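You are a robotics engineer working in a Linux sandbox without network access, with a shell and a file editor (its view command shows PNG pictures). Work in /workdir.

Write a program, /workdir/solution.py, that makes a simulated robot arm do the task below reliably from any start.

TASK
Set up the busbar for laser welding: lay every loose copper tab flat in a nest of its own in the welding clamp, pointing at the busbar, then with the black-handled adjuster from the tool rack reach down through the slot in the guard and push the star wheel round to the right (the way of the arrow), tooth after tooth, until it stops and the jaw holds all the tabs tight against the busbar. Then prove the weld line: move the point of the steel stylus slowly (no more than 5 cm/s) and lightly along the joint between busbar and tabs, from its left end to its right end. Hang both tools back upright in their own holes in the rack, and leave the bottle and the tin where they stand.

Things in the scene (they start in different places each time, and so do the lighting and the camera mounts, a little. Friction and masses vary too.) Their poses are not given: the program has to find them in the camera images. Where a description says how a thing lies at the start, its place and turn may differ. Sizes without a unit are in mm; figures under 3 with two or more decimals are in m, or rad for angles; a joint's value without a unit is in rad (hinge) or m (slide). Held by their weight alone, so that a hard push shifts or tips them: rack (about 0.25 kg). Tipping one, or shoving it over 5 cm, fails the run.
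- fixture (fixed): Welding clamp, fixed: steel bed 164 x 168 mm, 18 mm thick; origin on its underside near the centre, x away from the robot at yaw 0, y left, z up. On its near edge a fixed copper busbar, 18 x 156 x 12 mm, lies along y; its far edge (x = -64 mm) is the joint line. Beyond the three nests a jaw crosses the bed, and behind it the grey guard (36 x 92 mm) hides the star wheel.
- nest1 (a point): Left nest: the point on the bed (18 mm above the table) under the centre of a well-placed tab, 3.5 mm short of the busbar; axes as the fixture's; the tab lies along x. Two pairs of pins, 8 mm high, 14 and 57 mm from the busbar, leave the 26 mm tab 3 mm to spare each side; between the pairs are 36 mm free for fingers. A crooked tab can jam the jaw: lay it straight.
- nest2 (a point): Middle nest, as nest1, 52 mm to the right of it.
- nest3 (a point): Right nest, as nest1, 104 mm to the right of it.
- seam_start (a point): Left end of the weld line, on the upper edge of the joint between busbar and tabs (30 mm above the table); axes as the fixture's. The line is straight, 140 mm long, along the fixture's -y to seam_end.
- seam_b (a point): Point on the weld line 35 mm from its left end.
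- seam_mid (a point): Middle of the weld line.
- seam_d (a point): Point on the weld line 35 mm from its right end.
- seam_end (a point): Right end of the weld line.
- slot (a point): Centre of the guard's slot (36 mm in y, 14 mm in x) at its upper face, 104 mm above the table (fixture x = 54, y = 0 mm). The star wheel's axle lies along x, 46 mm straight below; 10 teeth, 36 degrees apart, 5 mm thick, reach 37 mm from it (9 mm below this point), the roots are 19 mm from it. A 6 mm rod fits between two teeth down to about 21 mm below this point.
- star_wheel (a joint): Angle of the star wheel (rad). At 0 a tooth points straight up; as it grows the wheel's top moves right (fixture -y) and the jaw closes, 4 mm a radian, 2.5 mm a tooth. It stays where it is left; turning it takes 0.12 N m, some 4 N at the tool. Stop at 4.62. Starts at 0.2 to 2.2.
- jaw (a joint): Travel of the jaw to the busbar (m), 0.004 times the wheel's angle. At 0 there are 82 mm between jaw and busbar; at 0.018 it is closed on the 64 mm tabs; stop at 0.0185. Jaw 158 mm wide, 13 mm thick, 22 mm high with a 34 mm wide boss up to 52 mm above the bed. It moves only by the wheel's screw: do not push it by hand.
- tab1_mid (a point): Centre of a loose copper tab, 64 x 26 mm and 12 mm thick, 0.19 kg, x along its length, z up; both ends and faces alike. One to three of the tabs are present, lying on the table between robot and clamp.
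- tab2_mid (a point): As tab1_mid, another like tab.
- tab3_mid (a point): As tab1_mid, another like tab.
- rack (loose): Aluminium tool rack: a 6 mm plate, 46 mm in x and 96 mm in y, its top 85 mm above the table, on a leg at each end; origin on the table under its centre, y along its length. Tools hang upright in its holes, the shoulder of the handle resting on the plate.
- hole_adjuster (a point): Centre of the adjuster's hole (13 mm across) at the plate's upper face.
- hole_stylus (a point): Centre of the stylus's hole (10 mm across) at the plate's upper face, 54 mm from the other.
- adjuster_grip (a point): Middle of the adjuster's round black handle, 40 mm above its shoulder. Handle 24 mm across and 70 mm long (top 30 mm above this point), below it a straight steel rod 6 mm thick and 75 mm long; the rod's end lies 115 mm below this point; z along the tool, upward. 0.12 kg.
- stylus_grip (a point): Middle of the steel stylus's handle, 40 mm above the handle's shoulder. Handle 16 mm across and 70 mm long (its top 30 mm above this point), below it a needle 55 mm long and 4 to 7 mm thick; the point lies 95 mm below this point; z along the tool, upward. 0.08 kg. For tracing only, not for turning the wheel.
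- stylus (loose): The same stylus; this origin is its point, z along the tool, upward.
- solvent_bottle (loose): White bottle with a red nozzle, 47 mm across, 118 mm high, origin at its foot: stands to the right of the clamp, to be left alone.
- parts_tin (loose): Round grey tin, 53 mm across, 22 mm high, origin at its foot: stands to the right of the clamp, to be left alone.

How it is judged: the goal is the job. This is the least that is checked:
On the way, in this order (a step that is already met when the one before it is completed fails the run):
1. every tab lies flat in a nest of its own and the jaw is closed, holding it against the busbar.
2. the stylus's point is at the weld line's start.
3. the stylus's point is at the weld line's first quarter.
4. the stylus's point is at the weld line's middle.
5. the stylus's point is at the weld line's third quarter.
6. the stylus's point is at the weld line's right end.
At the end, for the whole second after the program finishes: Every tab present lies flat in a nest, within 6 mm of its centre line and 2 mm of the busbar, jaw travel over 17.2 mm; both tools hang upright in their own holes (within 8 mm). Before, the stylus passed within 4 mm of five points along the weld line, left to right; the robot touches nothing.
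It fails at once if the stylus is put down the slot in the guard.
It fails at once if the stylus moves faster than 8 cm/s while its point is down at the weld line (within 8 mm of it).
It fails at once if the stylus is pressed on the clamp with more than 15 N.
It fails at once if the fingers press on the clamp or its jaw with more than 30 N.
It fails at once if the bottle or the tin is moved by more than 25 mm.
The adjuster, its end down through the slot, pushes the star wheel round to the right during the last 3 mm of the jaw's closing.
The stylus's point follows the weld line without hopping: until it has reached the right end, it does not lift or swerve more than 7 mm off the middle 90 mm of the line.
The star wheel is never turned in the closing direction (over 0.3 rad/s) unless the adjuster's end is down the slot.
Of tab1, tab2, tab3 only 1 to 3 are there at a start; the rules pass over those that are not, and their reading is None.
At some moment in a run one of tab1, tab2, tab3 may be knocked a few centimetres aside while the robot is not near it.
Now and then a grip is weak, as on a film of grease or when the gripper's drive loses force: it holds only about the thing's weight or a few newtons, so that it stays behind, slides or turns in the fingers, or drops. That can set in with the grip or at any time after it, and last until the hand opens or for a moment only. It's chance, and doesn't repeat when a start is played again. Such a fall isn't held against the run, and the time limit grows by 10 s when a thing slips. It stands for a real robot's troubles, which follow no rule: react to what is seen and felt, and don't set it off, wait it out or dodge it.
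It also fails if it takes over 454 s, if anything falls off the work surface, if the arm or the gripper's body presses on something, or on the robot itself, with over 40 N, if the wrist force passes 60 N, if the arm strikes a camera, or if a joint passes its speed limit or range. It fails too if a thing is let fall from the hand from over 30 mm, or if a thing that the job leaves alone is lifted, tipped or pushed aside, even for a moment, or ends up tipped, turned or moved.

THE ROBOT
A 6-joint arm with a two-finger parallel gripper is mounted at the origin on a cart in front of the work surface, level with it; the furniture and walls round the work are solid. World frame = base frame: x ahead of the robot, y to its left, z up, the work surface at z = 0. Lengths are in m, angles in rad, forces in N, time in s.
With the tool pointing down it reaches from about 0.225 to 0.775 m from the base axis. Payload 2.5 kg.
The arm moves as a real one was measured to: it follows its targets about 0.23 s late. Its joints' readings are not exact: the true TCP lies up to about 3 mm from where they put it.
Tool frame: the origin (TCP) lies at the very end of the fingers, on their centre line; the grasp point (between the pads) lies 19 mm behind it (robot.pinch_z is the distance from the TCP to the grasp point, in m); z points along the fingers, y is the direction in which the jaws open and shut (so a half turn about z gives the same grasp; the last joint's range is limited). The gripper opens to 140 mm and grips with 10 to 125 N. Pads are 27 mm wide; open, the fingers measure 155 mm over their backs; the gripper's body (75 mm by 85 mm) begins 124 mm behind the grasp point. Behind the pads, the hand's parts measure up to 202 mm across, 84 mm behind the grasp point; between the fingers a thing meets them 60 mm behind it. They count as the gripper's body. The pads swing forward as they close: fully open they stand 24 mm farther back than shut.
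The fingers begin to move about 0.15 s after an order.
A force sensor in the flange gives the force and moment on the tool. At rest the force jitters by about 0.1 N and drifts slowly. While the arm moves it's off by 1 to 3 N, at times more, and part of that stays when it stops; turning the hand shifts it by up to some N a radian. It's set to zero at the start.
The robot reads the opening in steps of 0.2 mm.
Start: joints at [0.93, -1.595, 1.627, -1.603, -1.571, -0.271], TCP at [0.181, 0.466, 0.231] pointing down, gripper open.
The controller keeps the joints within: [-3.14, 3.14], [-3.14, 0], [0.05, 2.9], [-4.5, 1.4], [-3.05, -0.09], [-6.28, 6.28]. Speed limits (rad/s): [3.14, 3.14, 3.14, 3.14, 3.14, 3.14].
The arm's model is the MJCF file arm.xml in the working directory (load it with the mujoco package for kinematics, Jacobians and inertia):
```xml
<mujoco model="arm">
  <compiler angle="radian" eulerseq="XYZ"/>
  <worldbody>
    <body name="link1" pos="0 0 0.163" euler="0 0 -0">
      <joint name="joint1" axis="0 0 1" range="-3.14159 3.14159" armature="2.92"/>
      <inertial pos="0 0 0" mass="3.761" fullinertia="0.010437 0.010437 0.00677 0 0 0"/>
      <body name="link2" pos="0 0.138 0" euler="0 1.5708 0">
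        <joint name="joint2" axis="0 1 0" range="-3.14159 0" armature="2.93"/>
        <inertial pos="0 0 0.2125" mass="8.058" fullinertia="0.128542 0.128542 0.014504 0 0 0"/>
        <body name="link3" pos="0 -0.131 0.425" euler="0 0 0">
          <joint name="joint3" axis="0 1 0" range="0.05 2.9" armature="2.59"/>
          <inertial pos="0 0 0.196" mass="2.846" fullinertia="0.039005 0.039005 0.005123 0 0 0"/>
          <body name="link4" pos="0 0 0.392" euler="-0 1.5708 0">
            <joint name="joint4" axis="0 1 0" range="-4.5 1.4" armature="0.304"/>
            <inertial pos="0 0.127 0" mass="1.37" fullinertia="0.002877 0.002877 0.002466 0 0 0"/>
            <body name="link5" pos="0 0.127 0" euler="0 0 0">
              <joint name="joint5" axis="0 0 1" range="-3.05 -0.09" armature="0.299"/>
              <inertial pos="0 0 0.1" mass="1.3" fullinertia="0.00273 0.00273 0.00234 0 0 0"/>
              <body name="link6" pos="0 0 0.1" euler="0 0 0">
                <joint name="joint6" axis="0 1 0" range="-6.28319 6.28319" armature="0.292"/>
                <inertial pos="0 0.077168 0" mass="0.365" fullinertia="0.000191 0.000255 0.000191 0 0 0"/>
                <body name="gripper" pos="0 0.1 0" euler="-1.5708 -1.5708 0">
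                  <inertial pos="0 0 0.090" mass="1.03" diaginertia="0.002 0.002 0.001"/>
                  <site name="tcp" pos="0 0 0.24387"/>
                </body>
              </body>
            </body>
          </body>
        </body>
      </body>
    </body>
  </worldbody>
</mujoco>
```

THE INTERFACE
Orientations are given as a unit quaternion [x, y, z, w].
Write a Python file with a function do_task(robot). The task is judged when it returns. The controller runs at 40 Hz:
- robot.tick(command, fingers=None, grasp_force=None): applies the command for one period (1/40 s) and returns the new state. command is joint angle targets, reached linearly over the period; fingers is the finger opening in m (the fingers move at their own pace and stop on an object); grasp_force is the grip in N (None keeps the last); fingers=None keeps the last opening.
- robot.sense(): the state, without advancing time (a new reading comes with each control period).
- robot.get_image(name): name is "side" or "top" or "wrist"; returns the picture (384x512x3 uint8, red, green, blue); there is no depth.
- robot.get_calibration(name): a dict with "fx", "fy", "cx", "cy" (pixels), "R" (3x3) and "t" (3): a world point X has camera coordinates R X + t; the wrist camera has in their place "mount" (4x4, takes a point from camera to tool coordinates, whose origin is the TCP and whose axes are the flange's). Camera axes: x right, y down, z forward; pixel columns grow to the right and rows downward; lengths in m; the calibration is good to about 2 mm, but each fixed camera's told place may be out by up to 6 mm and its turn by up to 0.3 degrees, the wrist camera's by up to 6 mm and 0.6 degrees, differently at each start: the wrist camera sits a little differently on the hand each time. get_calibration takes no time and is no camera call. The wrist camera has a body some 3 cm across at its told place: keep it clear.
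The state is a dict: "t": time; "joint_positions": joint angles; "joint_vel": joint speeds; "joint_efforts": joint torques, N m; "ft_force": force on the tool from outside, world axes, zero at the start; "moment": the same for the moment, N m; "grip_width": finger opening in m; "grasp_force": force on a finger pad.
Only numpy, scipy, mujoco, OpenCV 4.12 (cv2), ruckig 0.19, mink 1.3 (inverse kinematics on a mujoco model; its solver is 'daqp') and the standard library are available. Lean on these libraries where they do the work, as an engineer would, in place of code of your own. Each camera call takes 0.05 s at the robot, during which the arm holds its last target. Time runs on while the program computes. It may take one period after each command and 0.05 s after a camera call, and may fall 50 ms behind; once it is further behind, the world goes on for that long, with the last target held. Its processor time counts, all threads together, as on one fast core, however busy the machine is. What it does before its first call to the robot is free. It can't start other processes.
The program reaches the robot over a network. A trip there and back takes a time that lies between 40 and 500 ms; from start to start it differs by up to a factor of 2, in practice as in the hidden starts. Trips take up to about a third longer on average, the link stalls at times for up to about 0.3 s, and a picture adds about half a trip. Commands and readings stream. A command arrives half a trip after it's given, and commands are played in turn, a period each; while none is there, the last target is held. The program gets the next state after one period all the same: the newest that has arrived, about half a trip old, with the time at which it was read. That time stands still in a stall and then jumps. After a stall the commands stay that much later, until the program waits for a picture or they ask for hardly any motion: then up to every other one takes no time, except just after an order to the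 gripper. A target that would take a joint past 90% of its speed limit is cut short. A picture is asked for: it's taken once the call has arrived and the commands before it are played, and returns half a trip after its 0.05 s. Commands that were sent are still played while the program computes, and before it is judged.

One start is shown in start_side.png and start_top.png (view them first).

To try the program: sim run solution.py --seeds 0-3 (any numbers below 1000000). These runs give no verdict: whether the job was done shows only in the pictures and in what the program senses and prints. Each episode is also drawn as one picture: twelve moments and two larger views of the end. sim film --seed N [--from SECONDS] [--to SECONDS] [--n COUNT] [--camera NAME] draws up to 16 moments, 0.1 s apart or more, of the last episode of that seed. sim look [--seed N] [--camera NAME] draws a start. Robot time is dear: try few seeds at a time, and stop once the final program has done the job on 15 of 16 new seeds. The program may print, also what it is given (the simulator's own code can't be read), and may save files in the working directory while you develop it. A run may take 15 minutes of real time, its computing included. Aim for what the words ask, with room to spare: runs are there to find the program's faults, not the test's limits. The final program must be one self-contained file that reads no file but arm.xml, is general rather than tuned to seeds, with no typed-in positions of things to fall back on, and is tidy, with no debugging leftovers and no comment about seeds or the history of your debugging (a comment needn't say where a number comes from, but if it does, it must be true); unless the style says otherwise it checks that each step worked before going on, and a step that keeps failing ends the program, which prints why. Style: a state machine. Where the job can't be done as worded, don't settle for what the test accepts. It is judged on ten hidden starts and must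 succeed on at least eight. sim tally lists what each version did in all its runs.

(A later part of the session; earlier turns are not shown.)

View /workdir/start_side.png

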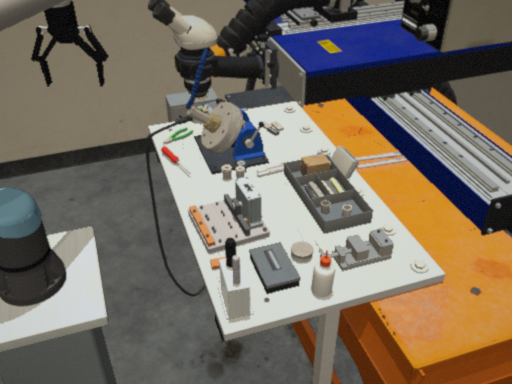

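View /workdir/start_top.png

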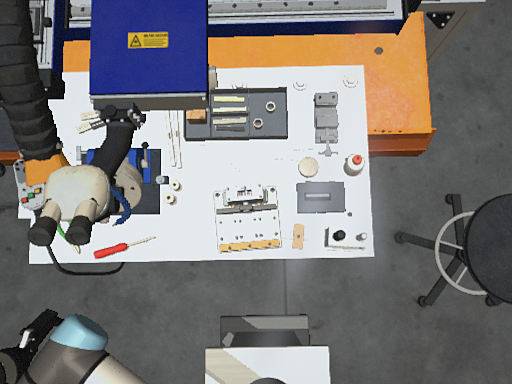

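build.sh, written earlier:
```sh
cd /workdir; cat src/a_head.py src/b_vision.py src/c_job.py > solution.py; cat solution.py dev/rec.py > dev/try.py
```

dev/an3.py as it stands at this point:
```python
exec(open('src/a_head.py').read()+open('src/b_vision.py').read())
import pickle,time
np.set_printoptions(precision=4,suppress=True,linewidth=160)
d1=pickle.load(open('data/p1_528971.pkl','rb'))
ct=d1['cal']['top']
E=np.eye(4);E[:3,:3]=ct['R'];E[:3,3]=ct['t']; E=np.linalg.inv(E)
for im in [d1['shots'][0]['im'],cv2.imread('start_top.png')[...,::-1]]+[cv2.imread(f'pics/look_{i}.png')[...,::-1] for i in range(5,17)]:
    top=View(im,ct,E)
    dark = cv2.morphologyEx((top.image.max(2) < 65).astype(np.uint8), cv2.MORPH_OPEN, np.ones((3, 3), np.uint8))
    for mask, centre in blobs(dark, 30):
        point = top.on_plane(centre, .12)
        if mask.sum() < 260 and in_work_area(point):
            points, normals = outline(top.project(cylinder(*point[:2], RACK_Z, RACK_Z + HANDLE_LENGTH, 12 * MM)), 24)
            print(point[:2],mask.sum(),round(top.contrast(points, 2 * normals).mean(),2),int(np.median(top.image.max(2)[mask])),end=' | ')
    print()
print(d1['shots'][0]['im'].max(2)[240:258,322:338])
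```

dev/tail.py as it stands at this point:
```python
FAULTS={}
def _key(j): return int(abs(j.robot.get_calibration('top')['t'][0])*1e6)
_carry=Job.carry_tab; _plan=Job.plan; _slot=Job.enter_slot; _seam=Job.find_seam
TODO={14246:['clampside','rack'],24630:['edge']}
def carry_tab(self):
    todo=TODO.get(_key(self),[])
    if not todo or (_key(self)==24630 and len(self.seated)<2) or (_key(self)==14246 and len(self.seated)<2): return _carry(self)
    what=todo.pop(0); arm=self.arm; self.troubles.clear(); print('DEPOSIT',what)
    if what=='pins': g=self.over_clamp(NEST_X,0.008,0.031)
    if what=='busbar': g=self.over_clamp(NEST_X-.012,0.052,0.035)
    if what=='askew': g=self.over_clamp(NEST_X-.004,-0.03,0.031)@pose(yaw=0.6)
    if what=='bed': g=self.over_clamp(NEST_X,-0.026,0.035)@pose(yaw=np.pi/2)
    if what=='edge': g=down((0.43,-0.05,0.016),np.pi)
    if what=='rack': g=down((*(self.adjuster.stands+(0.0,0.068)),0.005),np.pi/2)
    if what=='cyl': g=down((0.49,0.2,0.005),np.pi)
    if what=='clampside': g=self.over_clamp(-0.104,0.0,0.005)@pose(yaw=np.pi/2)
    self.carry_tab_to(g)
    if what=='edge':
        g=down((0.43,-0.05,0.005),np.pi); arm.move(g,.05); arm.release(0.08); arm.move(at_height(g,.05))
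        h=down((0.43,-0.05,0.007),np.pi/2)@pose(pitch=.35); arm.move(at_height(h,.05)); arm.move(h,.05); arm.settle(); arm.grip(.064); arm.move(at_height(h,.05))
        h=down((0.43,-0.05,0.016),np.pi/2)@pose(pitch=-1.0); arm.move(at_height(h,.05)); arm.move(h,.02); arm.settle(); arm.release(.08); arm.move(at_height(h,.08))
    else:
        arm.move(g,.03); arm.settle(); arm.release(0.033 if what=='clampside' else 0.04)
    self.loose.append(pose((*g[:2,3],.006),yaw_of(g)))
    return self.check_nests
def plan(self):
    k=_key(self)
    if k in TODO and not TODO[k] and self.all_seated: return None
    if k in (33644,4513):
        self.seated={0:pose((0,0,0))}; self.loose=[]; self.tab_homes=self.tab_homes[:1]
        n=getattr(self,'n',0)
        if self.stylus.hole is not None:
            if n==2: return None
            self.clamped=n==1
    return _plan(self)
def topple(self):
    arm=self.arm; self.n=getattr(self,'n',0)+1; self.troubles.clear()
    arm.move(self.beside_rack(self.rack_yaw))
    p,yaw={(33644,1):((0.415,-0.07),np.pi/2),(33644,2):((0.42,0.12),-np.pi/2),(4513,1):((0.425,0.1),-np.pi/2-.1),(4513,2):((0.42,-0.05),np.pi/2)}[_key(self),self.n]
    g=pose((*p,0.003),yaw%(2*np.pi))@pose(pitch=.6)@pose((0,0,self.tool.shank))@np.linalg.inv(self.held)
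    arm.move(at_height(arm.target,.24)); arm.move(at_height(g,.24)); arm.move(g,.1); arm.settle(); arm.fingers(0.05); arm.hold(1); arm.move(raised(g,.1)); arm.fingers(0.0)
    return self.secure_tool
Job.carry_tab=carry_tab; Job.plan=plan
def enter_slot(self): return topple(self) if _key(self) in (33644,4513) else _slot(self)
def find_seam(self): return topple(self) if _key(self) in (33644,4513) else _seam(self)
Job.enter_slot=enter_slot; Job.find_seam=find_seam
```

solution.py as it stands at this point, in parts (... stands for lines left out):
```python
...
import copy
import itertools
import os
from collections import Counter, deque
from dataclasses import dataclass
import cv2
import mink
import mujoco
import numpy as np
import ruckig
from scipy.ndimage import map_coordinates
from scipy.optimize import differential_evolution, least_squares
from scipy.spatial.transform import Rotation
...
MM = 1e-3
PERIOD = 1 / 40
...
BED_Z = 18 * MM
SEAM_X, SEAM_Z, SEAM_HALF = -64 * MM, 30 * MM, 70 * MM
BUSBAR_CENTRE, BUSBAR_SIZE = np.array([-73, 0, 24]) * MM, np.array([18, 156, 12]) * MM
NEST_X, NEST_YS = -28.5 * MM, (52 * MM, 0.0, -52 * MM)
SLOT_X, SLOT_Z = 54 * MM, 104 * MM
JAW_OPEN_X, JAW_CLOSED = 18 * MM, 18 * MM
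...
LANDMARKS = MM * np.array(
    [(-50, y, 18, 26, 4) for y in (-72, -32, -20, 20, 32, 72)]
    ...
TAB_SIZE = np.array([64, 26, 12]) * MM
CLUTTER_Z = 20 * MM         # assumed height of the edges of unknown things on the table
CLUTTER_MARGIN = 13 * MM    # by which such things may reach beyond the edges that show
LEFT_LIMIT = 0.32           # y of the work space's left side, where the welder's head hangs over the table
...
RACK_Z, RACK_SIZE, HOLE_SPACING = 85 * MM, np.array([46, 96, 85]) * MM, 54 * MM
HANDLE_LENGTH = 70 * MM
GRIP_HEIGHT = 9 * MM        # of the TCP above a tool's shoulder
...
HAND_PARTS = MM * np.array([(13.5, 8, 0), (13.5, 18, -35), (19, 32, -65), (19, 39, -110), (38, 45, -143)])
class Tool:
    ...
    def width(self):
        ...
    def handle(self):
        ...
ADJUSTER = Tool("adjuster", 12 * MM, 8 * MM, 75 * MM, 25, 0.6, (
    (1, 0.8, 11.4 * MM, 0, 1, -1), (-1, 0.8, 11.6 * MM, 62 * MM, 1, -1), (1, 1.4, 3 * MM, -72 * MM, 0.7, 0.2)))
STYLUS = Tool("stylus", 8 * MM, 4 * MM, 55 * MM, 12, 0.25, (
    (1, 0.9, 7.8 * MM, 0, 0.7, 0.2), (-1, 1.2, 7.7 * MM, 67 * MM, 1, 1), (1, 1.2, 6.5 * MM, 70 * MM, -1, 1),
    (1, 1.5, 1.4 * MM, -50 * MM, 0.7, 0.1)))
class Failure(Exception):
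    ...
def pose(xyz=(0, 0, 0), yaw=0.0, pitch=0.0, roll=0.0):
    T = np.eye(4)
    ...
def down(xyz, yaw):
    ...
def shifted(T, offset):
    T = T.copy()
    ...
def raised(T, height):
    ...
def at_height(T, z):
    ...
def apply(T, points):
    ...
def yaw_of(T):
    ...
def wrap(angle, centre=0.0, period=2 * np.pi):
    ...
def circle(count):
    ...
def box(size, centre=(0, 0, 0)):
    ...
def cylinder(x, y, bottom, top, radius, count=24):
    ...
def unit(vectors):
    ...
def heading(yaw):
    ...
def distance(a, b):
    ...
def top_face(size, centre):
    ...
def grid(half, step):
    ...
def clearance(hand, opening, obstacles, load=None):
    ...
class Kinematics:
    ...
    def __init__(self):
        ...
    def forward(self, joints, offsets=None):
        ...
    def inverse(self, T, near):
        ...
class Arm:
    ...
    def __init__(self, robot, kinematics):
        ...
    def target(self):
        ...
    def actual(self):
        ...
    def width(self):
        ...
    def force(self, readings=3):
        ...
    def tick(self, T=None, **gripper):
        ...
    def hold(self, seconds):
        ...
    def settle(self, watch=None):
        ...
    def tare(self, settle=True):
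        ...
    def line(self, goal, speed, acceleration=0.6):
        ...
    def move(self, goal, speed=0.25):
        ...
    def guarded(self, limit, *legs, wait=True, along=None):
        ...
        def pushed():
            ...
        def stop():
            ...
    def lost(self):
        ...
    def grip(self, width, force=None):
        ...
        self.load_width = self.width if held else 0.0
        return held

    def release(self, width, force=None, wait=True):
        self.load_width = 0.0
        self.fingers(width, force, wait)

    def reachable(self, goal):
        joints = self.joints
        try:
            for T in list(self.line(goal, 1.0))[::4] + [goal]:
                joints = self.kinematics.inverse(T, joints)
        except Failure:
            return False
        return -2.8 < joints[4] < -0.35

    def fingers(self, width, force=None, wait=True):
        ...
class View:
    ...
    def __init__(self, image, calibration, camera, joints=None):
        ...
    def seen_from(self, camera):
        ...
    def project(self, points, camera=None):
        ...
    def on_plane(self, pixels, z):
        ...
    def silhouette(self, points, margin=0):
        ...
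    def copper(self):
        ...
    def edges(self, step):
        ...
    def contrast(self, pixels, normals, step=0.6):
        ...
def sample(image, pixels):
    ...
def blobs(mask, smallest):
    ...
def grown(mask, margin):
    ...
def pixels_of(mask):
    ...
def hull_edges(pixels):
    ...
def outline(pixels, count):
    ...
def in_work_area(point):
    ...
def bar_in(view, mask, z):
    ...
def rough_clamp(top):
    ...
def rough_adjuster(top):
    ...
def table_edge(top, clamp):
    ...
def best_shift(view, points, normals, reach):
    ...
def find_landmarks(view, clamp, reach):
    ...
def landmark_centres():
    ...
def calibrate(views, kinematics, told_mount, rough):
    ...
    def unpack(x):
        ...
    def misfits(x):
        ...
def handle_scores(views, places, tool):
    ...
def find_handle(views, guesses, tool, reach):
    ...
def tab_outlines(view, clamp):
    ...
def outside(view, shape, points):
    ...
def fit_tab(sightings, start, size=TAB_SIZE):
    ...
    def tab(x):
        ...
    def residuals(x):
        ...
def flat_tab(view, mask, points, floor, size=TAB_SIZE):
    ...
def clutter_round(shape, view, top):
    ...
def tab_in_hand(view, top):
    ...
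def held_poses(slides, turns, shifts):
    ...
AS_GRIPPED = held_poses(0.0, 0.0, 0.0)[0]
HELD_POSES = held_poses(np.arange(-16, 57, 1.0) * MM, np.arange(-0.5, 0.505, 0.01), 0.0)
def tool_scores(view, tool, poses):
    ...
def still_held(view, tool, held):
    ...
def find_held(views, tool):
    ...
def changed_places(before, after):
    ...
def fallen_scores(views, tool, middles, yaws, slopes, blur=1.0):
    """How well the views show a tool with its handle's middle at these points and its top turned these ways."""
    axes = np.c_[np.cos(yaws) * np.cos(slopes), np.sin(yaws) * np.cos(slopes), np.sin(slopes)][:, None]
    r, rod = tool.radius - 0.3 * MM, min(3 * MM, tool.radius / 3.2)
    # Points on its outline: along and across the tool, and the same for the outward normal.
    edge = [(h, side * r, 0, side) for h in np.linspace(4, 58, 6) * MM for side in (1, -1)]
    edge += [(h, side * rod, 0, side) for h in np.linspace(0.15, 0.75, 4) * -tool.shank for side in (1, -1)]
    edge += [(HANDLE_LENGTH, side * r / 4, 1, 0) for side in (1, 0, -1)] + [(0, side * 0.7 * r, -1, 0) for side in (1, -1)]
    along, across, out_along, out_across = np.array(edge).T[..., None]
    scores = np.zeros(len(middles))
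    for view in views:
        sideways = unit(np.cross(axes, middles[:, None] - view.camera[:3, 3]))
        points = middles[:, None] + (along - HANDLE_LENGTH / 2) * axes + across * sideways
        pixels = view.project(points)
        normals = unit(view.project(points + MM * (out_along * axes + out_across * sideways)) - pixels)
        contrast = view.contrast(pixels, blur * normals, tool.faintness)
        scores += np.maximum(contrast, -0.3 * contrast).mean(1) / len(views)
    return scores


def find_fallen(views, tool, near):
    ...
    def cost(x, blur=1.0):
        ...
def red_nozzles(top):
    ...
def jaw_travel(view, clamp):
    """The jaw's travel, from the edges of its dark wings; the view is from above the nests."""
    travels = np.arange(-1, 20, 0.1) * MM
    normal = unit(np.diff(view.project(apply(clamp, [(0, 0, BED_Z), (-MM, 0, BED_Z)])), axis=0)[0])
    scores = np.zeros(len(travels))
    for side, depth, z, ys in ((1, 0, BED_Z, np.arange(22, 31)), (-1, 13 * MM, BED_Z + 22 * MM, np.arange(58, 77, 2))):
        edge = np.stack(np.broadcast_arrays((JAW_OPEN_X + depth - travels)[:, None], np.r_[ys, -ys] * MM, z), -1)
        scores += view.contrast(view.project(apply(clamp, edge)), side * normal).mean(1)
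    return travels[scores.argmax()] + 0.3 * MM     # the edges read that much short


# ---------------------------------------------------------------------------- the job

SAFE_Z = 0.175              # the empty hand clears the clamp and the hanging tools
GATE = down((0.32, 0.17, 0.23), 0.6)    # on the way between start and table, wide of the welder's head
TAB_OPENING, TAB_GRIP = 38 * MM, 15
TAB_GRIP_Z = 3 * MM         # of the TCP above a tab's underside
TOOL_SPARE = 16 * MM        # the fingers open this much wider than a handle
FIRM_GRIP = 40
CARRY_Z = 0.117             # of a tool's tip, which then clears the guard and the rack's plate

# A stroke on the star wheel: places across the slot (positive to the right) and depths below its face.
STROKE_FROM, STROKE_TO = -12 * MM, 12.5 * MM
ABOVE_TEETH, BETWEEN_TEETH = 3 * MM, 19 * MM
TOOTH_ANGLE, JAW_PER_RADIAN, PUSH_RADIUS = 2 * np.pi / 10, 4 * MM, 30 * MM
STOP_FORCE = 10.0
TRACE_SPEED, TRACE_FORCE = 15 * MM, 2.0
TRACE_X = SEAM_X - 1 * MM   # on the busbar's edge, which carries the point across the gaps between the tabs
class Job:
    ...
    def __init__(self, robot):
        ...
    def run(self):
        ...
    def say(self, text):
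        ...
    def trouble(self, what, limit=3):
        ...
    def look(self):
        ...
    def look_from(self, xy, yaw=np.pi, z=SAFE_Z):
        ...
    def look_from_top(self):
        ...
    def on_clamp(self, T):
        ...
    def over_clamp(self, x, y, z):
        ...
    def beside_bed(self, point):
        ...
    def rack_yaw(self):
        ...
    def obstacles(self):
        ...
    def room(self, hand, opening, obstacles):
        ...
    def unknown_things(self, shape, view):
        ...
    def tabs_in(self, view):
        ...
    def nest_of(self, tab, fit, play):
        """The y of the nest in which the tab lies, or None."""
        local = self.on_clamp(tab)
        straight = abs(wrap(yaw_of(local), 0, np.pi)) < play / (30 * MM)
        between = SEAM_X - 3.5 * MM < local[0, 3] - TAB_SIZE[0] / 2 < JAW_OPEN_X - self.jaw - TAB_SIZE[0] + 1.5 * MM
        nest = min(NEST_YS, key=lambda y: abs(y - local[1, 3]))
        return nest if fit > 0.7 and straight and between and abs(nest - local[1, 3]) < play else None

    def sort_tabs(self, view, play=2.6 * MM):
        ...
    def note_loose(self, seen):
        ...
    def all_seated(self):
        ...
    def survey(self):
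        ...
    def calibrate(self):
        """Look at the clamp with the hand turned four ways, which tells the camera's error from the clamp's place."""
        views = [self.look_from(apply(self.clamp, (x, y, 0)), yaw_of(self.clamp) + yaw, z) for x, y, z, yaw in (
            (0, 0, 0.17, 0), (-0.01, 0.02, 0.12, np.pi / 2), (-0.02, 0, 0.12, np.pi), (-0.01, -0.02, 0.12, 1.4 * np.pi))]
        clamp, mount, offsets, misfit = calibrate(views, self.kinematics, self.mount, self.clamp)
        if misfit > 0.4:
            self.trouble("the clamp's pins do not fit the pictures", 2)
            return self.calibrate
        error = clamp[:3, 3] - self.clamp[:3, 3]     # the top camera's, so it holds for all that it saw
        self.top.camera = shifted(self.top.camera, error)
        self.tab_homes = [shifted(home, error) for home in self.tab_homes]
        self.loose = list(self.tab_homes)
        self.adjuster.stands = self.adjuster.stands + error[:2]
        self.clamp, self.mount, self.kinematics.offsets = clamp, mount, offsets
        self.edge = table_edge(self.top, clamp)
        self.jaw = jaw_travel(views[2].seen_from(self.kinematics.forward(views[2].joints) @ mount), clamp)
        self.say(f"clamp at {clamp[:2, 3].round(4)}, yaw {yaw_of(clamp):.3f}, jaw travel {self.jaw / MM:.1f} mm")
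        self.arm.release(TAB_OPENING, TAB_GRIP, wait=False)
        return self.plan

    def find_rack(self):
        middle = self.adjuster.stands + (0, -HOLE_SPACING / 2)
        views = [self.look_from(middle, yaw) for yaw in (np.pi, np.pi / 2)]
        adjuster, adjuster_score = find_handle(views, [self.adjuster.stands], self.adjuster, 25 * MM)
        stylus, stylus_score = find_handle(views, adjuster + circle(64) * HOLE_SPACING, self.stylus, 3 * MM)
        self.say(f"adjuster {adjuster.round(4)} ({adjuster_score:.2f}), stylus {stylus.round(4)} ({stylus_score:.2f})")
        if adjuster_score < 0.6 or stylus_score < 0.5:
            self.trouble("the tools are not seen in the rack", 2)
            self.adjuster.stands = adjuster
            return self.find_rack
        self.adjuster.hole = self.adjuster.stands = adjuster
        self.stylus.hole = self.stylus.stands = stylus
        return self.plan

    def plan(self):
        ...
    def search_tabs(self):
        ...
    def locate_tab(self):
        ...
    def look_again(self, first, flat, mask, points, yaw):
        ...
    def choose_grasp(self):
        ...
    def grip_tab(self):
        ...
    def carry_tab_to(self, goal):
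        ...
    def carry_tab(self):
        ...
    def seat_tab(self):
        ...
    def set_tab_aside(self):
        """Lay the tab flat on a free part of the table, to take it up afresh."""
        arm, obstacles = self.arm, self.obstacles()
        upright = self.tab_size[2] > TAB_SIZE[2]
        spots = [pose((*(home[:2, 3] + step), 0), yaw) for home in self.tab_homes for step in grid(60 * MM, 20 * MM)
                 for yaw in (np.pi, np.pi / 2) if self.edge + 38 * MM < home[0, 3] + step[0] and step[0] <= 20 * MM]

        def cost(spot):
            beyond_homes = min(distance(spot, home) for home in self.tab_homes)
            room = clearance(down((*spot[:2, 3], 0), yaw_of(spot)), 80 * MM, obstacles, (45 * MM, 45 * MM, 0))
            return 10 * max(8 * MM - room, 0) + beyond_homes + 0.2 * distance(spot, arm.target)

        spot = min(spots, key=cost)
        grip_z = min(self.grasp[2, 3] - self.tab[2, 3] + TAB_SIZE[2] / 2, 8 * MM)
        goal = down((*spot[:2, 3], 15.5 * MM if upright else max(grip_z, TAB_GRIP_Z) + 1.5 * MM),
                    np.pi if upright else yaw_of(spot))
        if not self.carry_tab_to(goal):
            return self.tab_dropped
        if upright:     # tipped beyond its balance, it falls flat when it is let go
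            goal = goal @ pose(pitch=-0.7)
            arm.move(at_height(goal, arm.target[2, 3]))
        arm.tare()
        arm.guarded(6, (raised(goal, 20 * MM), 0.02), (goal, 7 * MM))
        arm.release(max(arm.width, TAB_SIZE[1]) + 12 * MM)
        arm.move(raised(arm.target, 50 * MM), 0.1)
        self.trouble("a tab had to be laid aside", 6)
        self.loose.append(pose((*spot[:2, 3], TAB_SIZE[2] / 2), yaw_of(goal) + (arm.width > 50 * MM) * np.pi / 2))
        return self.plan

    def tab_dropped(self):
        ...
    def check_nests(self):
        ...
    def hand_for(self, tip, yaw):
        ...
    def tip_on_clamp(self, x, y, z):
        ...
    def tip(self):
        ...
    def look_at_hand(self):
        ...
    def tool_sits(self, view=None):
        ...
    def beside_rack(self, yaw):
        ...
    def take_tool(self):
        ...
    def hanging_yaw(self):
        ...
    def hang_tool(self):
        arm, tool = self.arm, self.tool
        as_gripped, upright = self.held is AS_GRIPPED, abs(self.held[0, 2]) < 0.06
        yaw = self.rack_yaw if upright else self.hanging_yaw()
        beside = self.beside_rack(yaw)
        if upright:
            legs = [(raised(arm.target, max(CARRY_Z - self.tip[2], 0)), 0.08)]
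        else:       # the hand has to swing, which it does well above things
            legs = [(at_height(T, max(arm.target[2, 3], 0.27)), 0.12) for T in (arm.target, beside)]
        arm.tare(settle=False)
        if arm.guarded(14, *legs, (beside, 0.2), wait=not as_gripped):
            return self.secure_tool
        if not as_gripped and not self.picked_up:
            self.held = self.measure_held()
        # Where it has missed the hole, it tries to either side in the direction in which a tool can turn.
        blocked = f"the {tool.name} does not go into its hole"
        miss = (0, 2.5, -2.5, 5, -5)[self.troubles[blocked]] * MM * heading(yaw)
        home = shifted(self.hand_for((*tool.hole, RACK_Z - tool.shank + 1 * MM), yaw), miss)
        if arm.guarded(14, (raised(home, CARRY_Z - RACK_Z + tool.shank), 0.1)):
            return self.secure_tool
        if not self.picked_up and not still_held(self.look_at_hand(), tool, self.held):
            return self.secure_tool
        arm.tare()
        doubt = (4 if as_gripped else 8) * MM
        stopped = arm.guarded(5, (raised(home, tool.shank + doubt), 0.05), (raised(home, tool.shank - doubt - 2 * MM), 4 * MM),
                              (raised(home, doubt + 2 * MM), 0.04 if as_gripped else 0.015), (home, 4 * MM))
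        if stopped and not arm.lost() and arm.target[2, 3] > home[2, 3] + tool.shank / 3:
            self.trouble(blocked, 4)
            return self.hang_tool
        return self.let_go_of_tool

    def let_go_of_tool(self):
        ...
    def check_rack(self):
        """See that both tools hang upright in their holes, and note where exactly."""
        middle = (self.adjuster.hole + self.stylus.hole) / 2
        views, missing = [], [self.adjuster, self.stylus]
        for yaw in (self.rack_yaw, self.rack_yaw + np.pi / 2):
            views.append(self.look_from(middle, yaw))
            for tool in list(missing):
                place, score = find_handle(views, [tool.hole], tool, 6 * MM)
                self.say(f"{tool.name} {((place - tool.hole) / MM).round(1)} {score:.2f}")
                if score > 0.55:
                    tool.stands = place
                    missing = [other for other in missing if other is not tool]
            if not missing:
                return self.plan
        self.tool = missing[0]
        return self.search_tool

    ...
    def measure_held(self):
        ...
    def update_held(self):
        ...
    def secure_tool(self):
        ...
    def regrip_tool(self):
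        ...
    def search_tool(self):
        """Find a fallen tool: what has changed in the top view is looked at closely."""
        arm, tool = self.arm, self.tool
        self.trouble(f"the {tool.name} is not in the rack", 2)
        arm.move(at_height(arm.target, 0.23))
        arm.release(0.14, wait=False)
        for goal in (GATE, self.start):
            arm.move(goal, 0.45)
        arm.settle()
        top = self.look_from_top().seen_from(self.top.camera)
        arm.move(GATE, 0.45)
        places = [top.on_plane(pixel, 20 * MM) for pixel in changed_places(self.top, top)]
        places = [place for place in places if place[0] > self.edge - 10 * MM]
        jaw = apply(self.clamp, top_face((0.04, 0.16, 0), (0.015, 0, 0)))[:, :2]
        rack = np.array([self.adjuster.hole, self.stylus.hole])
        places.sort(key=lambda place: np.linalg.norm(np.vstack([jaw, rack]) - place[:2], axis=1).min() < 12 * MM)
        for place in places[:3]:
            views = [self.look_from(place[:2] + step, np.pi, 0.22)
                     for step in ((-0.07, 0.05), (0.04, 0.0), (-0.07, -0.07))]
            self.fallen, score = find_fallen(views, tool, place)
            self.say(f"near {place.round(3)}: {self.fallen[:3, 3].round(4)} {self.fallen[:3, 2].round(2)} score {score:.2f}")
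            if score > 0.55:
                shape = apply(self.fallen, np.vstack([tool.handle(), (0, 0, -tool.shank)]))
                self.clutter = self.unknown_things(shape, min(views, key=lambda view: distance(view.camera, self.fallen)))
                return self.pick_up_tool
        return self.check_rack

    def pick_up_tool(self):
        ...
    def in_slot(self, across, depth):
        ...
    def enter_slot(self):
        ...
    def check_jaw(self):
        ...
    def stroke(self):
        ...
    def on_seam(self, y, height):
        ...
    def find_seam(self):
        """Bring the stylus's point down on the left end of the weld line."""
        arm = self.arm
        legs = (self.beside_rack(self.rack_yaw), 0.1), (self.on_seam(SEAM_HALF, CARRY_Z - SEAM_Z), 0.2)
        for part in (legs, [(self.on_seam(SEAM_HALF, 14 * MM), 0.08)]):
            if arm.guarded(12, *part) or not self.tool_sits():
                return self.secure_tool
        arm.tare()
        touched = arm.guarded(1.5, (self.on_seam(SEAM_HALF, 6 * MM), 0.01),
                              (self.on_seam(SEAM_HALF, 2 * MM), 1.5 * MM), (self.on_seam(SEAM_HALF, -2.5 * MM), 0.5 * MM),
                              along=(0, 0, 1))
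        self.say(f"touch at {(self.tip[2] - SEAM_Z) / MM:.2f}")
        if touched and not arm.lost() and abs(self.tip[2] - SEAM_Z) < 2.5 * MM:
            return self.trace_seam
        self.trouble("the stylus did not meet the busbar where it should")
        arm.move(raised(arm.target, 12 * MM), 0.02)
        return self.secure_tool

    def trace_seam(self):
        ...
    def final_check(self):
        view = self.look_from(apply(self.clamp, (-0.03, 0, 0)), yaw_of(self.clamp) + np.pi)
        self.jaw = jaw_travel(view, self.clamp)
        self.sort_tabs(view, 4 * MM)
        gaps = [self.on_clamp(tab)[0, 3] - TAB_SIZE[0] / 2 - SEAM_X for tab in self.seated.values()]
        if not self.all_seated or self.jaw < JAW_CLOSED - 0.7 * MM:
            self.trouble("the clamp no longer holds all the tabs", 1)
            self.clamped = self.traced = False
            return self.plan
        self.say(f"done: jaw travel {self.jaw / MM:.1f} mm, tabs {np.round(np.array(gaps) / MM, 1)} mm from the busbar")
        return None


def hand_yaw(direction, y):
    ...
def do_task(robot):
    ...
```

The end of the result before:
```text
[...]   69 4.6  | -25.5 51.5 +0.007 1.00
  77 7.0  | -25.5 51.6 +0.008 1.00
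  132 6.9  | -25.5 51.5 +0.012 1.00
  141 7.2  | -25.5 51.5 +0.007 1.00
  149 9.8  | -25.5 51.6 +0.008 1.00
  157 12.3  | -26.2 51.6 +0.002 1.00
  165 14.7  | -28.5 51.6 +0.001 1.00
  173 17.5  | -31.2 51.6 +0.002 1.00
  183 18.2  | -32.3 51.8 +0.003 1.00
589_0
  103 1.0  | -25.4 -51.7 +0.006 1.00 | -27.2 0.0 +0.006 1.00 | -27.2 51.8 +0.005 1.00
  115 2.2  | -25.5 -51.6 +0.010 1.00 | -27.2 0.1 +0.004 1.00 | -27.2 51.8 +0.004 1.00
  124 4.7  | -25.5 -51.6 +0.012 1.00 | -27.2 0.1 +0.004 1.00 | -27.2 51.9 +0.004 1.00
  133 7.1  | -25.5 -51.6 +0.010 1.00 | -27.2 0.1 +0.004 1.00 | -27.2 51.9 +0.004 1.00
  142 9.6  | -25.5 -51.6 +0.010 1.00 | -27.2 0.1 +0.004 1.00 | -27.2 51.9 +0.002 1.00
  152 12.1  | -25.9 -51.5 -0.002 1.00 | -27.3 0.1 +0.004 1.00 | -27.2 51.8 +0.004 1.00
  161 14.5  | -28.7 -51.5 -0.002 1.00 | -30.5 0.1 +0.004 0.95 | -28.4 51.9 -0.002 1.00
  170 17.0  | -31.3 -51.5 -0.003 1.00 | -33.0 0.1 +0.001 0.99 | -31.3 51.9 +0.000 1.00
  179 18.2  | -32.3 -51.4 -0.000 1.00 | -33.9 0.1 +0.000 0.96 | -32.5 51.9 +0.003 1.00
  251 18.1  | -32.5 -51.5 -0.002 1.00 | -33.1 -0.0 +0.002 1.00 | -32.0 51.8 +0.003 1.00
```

```bash
cd /workdir && python3 - <<'E'
import re
def sub(fn,pairs):
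    s=open(fn).read()
    for a,b in pairs:
        assert s.count(a)==1,(s.count(a),a)
        s=s.replace(a,b)
    open(fn,'w').write(s)
sub('src/a_head.py',[
("        return -2.8 < joints[4] < -0.35\n","        return joints[2] < 2.6 and -2.8 < joints[4] < -0.35      # folded further, the arm may meet itself\n"),
("    def reachable(self, goal):\n","    def reachable(self, goal):\n"),
])
sub('src/b_vision.py',[
("""    edge += [(HANDLE_LENGTH, side * r / 4, 1, 0) for side in (1, 0, -1)] + [(0, side * 0.7 * r, -1, 0) for side in (1, -1)]
""","""    edge += [(HANDLE_LENGTH, side * r / 4, 1, 0) for side in (1, 0, -1)]
    edge += [(0, side * 0.7 * r, -1, 0) for side in (1, -1)]
"""),
("     # the edges read that much short","     # the edges read a little short"),
])
sub('src/c_job.py',[
("TAB_GRIP_Z = 3 * MM         # of the TCP above a tab's underside\n","TAB_GRIP_Z = 3 * MM         # of the TCP above a tab's underside\nCROOKED = 0.03              # a tab that is turned further in its nest is laid again\n"),
("< play / (30 * MM)","< CROOKED"),
("""        views = [self.look_from(apply(self.clamp, (x, y, 0)), yaw_of(self.clamp) + yaw, z) for x, y, z, yaw in (
            (0, 0, 0.17, 0), (-0.01, 0.02, 0.12, np.pi / 2), (-0.02, 0, 0.12, np.pi), (-0.01, -0.02, 0.12, 1.4 * np.pi))]
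""","""        stations = (0, 0, 0.17, 0), (-0.01, 0.02, 0.12, 0.5), (-0.02, 0, 0.12, 1), (-0.01, -0.02, 0.12, 1.4)
        views = [self.look_from(apply(self.clamp, (x, y, 0)), yaw_of(self.clamp) + half_turns * np.pi, z)
                 for x, y, z, half_turns in stations]
"""),
("""        self.say(f"adjuster {adjuster.round(4)} ({adjuster_score:.2f}), stylus {stylus.round(4)} ({stylus_score:.2f})")
""",""),
("""        self.stylus.hole = self.stylus.stands = stylus
""","""        self.stylus.hole = self.stylus.stands = stylus
        self.say(f"adjuster at {adjuster.round(4)}, stylus at {stylus.round(4)}")
"""),
("""        spots = [pose((*(home[:2, 3] + step), 0), yaw) for home in self.tab_homes for step in grid(60 * MM, 20 * MM)
                 for yaw in (np.pi, np.pi / 2) if self.edge + 38 * MM < home[0, 3] + step[0] and step[0] <= 20 * MM]

        def cost(spot):
            beyond_homes = min(distance(spot, home) for home in self.tab_homes)
            room = clearance(down((*spot[:2, 3], 0), yaw_of(spot)), 80 * MM, obstacles, (45 * MM, 45 * MM, 0))
            return 10 * max(8 * MM - room, 0) + beyond_homes + 0.2 * distance(spot, arm.target)

        spot = min(spots, key=cost)
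        grip_z = min(self.grasp[2, 3] - self.tab[2, 3] + TAB_SIZE[2] / 2, 8 * MM)
        goal = down((*spot[:2, 3], 15.5 * MM if upright else max(grip_z, TAB_GRIP_Z) + 1.5 * MM),
                    np.pi if upright else yaw_of(spot))
        if not self.carry_tab_to(goal):
            return self.tab_dropped
        if upright:     # tipped beyond its balance, it falls flat when it is let go
            goal = goal @ pose(pitch=-0.7)
            arm.move(at_height(goal, arm.target[2, 3]))
""","""        tipped = pose(pitch=0.7)    # a tab that stood on its edge is tipped sideways, so that it falls flat
        grip_z = np.clip(self.grasp[2, 3] - self.tab[2, 3] + TAB_SIZE[2] / 2, TAB_GRIP_Z, 8 * MM)
        z, yaws = (15.5 * MM, (0.5 * np.pi, 1.5 * np.pi)) if upright else (grip_z + 1.5 * MM, (np.pi, 0.5 * np.pi))
        spots = [down((*(home[:2, 3] + step), z), yaw) for home in self.tab_homes for step in grid(60 * MM, 20 * MM)
                 for yaw in yaws if self.edge + 38 * MM < home[0, 3] + step[0] and step[0] <= 20 * MM]

        def cost(spot):
            beyond_homes = min(distance(spot, home) for home in self.tab_homes)
            room = clearance(at_height(spot, 0), 80 * MM, obstacles, (45 * MM, 45 * MM, 0))
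            if upright:
                room = min(room, clearance(spot @ tipped, 80 * MM, obstacles, (110 * MM, 110 * MM, -220 * MM)))
            return 10 * max(8 * MM - room, 0) + beyond_homes + 0.2 * distance(spot, arm.target)

        goal = min(spots, key=cost)
        if not self.carry_tab_to(goal):
            return self.tab_dropped
        self.loose.append(pose((*goal[:2, 3], TAB_SIZE[2] / 2), yaw_of(goal) + (arm.width > 50 * MM) * np.pi / 2))
        if upright:
            goal = goal @ tipped
            arm.move(at_height(goal, arm.target[2, 3]))
"""),
("""        self.loose.append(pose((*spot[:2, 3], TAB_SIZE[2] / 2), yaw_of(goal) + (arm.width > 50 * MM) * np.pi / 2))
        return self.plan
""","        return self.plan\n"),
("""        stopped = arm.guarded(5, (raised(home, tool.shank + doubt), 0.05), (raised(home, tool.shank - doubt - 2 * MM), 4 * MM),
""","""        stopped = arm.guarded(5, (raised(home, tool.shank + doubt), 0.05),
                              (raised(home, tool.shank - doubt - 2 * MM), 4 * MM),
"""),
("""                self.say(f"{tool.name} {((place - tool.hole) / MM).round(1)} {score:.2f}")
""",""),
("""            if not missing:
                return self.plan
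""","""            if not missing:
                self.say("both tools hang in their holes")
                return self.plan
"""),
("""        jaw = apply(self.clamp, top_face((0.04, 0.16, 0), (0.015, 0, 0)))[:, :2]
        rack = np.array([self.adjuster.hole, self.stylus.hole])
        places.sort(key=lambda place: np.linalg.norm(np.vstack([jaw, rack]) - place[:2], axis=1).min() < 12 * MM)
""","""        # The jaw and the rack have changed in any case, so they come last.
        moved = np.vstack([apply(self.clamp, top_face((0.01, 0.13, 0), (0.015, 0, 0)))[:, :2],
                           self.adjuster.hole, self.stylus.hole])
        places.sort(key=lambda place: np.linalg.norm(moved - place[:2], axis=1).min() < 27 * MM)
"""),
("""            self.say(f"near {place.round(3)}: {self.fallen[:3, 3].round(4)} {self.fallen[:3, 2].round(2)} score {score:.2f}")
            if score > 0.55:
""","""            if score > 0.65:
                self.say(f"the {tool.name} lies at {self.fallen[:3, 3].round(3)}")
"""),
("""                self.clutter = self.unknown_things(shape, min(views, key=lambda view: distance(view.camera, self.fallen)))
""","""                nearest = min(views, key=lambda view: distance(view.camera, self.fallen))
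                self.clutter = self.unknown_things(shape, nearest)
"""),
("""        touched = arm.guarded(1.5, (self.on_seam(SEAM_HALF, 6 * MM), 0.01),
                              (self.on_seam(SEAM_HALF, 2 * MM), 1.5 * MM), (self.on_seam(SEAM_HALF, -2.5 * MM), 0.5 * MM),
                              along=(0, 0, 1))
        self.say(f"touch at {(self.tip[2] - SEAM_Z) / MM:.2f}")
""","""        descent = [(self.on_seam(SEAM_HALF, z * MM), speed * MM) for z, speed in ((6, 10), (2, 1.5), (-2.5, 0.5))]
        touched = arm.guarded(1.5, *descent, along=(0, 0, 1))
"""),
("""        gaps = [self.on_clamp(tab)[0, 3] - TAB_SIZE[0] / 2 - SEAM_X for tab in self.seated.values()]
        if not self.all_seated or self.jaw < JAW_CLOSED - 0.7 * MM:
""","""        gap = max((self.on_clamp(tab)[0, 3] - TAB_SIZE[0] / 2 - SEAM_X for tab in self.seated.values()), default=0)
        if not self.all_seated or self.jaw < JAW_CLOSED - 0.7 * MM or gap > 1.5 * MM:
"""),
("""tabs {np.round(np.array(gaps) / MM, 1)} mm from the busbar")""","""widest gap to the busbar {gap / MM:.1f} mm")"""),
])
E
sh dev/build.sh; awk 'length>120{print FILENAME": "FNR": "length}' solution.py
python3 - <<'E'
s=open('/workdir/dev/tail.py').read()
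s=s.replace("TODO={14246:['clampside','rack'],24630:['edge']}","TODO={14246:['rack'],24630:['edge'],23970:['crooked']}")
s=s.replace("if not todo or (_key(self)==24630 and len(self.seated)<2) or (_key(self)==14246 and len(self.seated)<2): return _carry(self)","if not todo: return _carry(self)")
s=s.replace("    if what=='pins'","    if what=='crooked': g=self.over_clamp(NEST_X,0.0,0.0225)@pose(yaw=0.10)\n    if what=='pins'")
s=s.replace("    self.loose.append(pose((*g[:2,3],.006),yaw_of(g)))\n","    if what=='crooked':\n        self.seated[0.0]=pose(g[:3,3]); arm.move(at_height(g,.175)); self.jaw=0.012; self.fake=1; return self.plan\n    self.loose.append(pose((*g[:2,3],.006),yaw_of(g)))\n")
s=s.replace("    if k in TODO and not TODO[k] and self.all_seated: return None\n","    if k in (14246,24630) and not TODO[k] and self.seated: return None\n")
s=s.replace("self.clamped=n==1","self.clamped=True").replace("if n==2: return None","if n==1: return None").replace("(4513,1):((0.425,0.1),-np.pi/2-.1),(4513,2):((0.42,-0.05),np.pi/2)","(4513,1):((0.42,-0.05),np.pi/2)")
s+='''
_stroke=Job.stroke; _cj=Job.check_jaw
def check_jaw(self):
    global CROOKED
    if getattr(self,'fake',0):
        CROOKED=0.2 if self.jaw<9e-3 or self.entry is None and self.fake==1 else 0.03
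        if CROOKED<.1: self.fake=0
        else: self.fake=2
    r=_cj(self); print('   yaws',[round(wrap(yaw_of(self.on_clamp(t)),0,np.pi),3) for t in [*self.seated.values(),*self.loose]]); return r
Job.check_jaw=check_jaw
'''
open('/workdir/dev/tail.py','w').write(s)
E
cat dev/try.py dev/tail.py > dev/inject.py; time sim run dev/inject.py --seeds 3,5,6,11
```

```text
seed 3: ran (426.85 s, 2.2 s of it while the program computed)
  peaks (forces smoothed over 0.04 s; joint_speed as a share of its limit): {'wrist_N': 15.66, 'joint_speed': 0.57}
  printed:
    KEY 23970_4
       0.0 s  survey: 1 tabs
      12.9 s  calibrate: clamp at [0.4885 0.0301], yaw 0.013, jaw travel 6.7 mm
    DEPOSIT crooked
      34.7 s  find_rack: adjuster at [ 0.4298 -0.201 ], stylus at [ 0.4185 -0.2535]
      50.6 s  check_jaw: jaw travel 6.9 mm, 1 tabs seated
       yaws [np.float64(-0.077)]
      59.3 s  check_jaw: jaw travel 7.3 mm, 1 tabs seated
      59.3 s  check_jaw: the jaw has hardly moved
       yaws [np.float64(-0.075)]
      67.2 s  check_jaw: jaw travel 9.8 mm, 1 tabs seated
       yaws [np.float64(-0.075)]
      75.2 s  check_jaw: jaw travel 12.3 mm, 0 tabs seated
      75.2 s  check_jaw: a tab is not in its nest
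       yaws [np.float64(-0.074)]
      85.1 s  check_jaw: jaw travel 10.6 mm, 0 tabs seated
      85.1 s  check_jaw: a tab is not in its nest
       yaws [np.float64(-0.077)]
      93.4 s  check_jaw: jaw travel 8.1 mm, 0 tabs seated
      93.4 s  check_jaw: a tab is not in its nest
       yaws [np.float64(-0.076)]
     109.1 s  check_rack: both tools hang in their holes
     120.0 s  tab_dropped: the tab has slipped out of the fingers
     123.0 s  check_nests: 0 of 1 tabs seated
     141.5 s  set_tab_aside: a tab had to be laid aside
     164.8 s  check_nests: 1 of 1 tabs seated
     181.7 s  check_jaw: jaw travel 8.1 mm, 1 tabs seated
       yaws [np.float64(-0.003)]
     191.4 s  check_jaw: jaw travel 9.8 mm, 1 tabs seated
       yaws [np.float64(-0.004)]
     199.4 s  check_jaw: jaw travel 12.3 mm, 1 tabs seated
       yaws [np.float64(-0.004)]
     207.4 s  check_jaw: jaw travel 14.8 mm, 1 tabs seated
       yaws [np.float64(-0.001)]
     215.3 s  check_jaw: jaw travel 17.2 mm, 1 tabs seated
       yaws [np.float64(-0.001)]
     224.0 s  check_jaw: jaw travel 18.4 mm, 1 tabs seated
       yaws [np.float64(-0.001)]
     240.1 s  check_rack: both tools hang in their holes
     252.6 s  secure_tool: the stylus has slipped or struck something
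     253.1 s  secure_tool: the stylus has slid by 5 mm and turned by -0.09 rad
     283.7 s  check_rack: both tools hang in their holes
     296.4 s  secure_tool: the stylus has slipped or struck something
     296.8 s  secure_tool: the stylus has slid by 5 mm and turned by -0.09 rad
     327.2 s  check_rack: both tools hang in their holes
     339.8 s  secure_tool: the stylus has slipped or struck something
     340.3 s  secure_tool: the stylus has slid by 5 mm and turned by -0.10 rad
     370.7 s  check_rack: both tools hang in their holes
     404.2 s  trace_seam: traced with 1.0 to 3.0 N, mean 1.8 N
     421.9 s  check_rack: both tools hang in their holes
     425.1 s  final_check: done: jaw travel 18.4 mm, widest gap to the busbar -0.4 mm
    wall 990 cpu 40
seed 5: stopped at 28.88 s: the force at the wrist passed 60 N (28.88 s, 0.31 s of it while the program computed)
  peaks (forces smoothed over 0.04 s; joint_speed as a share of its limit): {'wrist_N': 60.9, 'joint_speed': 0.52}
  printed:
    KEY 24630_3
       0.0 s  survey: 3 tabs
      14.2 s  calibrate: clamp at [0.587  0.0521], yaw -0.062, jaw travel 3.7 mm
    DEPOSIT edge
    wall 61 cpu 3
seed 6: ran (130.3 s, 1.14 s of it while the program computed)
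  peaks (forces smoothed over 0.04 s; joint_speed as a share of its limit): {'wrist_N': 13.55, 'joint_speed': 0.63}
  printed:
    KEY 4513_4
       0.0 s  survey: 1 tabs
      14.0 s  calibrate: clamp at [0.5553 0.0244], yaw -0.036, jaw travel 3.3 mm
      21.1 s  find_rack: adjuster at [ 0.4417 -0.1593], stylus at [ 0.436  -0.2129]
      39.1 s  secure_tool: the stylus has slipped or struck something
      45.6 s  search_tool: the stylus is not in the rack
      61.9 s  search_tool: the stylus lies at [ 0.419 -0.018  0.002]
      89.2 s  hang_tool: the stylus does not go into its hole
      99.2 s  hang_tool: the stylus does not go into its hole
     109.1 s  hang_tool: the stylus does not go into its hole
     118.8 s  hang_tool: the stylus does not go into its hole
     128.7 s  hang_tool: the stylus does not go into its hole
     128.7 s  hang_tool: giving up: the stylus does not go into its hole (5 times)
    wall 238 cpu 12
seed 11: ran (60.82 s, 0.38 s of it while the program computed)
  peaks (forces smoothed over 0.04 s; joint_speed as a share of its limit): {'wrist_N': 3.38, 'joint_speed': 0.5}
  printed:
    KEY 14246_2
       0.0 s  survey: 3 tabs
      13.5 s  calibrate: clamp at [0.575  0.0352], yaw -0.116, jaw travel 2.5 mm
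      20.5 s  find_rack: adjuster at [ 0.4287 -0.1586], stylus at [ 0.4167 -0.2112]
    DEPOSIT rack
      39.2 s  check_nests: 0 of 3 tabs seated
      59.2 s  check_nests: 1 of 3 tabs seated
    wall 108 cpu 5
seed 3 drawn, picture: /workdir/pics/film_38_3.png
seed 5 drawn, picture: /workdir/pics/film_38_5.png
seed 6 drawn, picture: /workdir/pics/film_38_6.png
seed 11 drawn, picture: /workdir/pics/film_38_11.png
4 run

real	17m1.396s
user	0m0.050s
sys	0m0.015s
```

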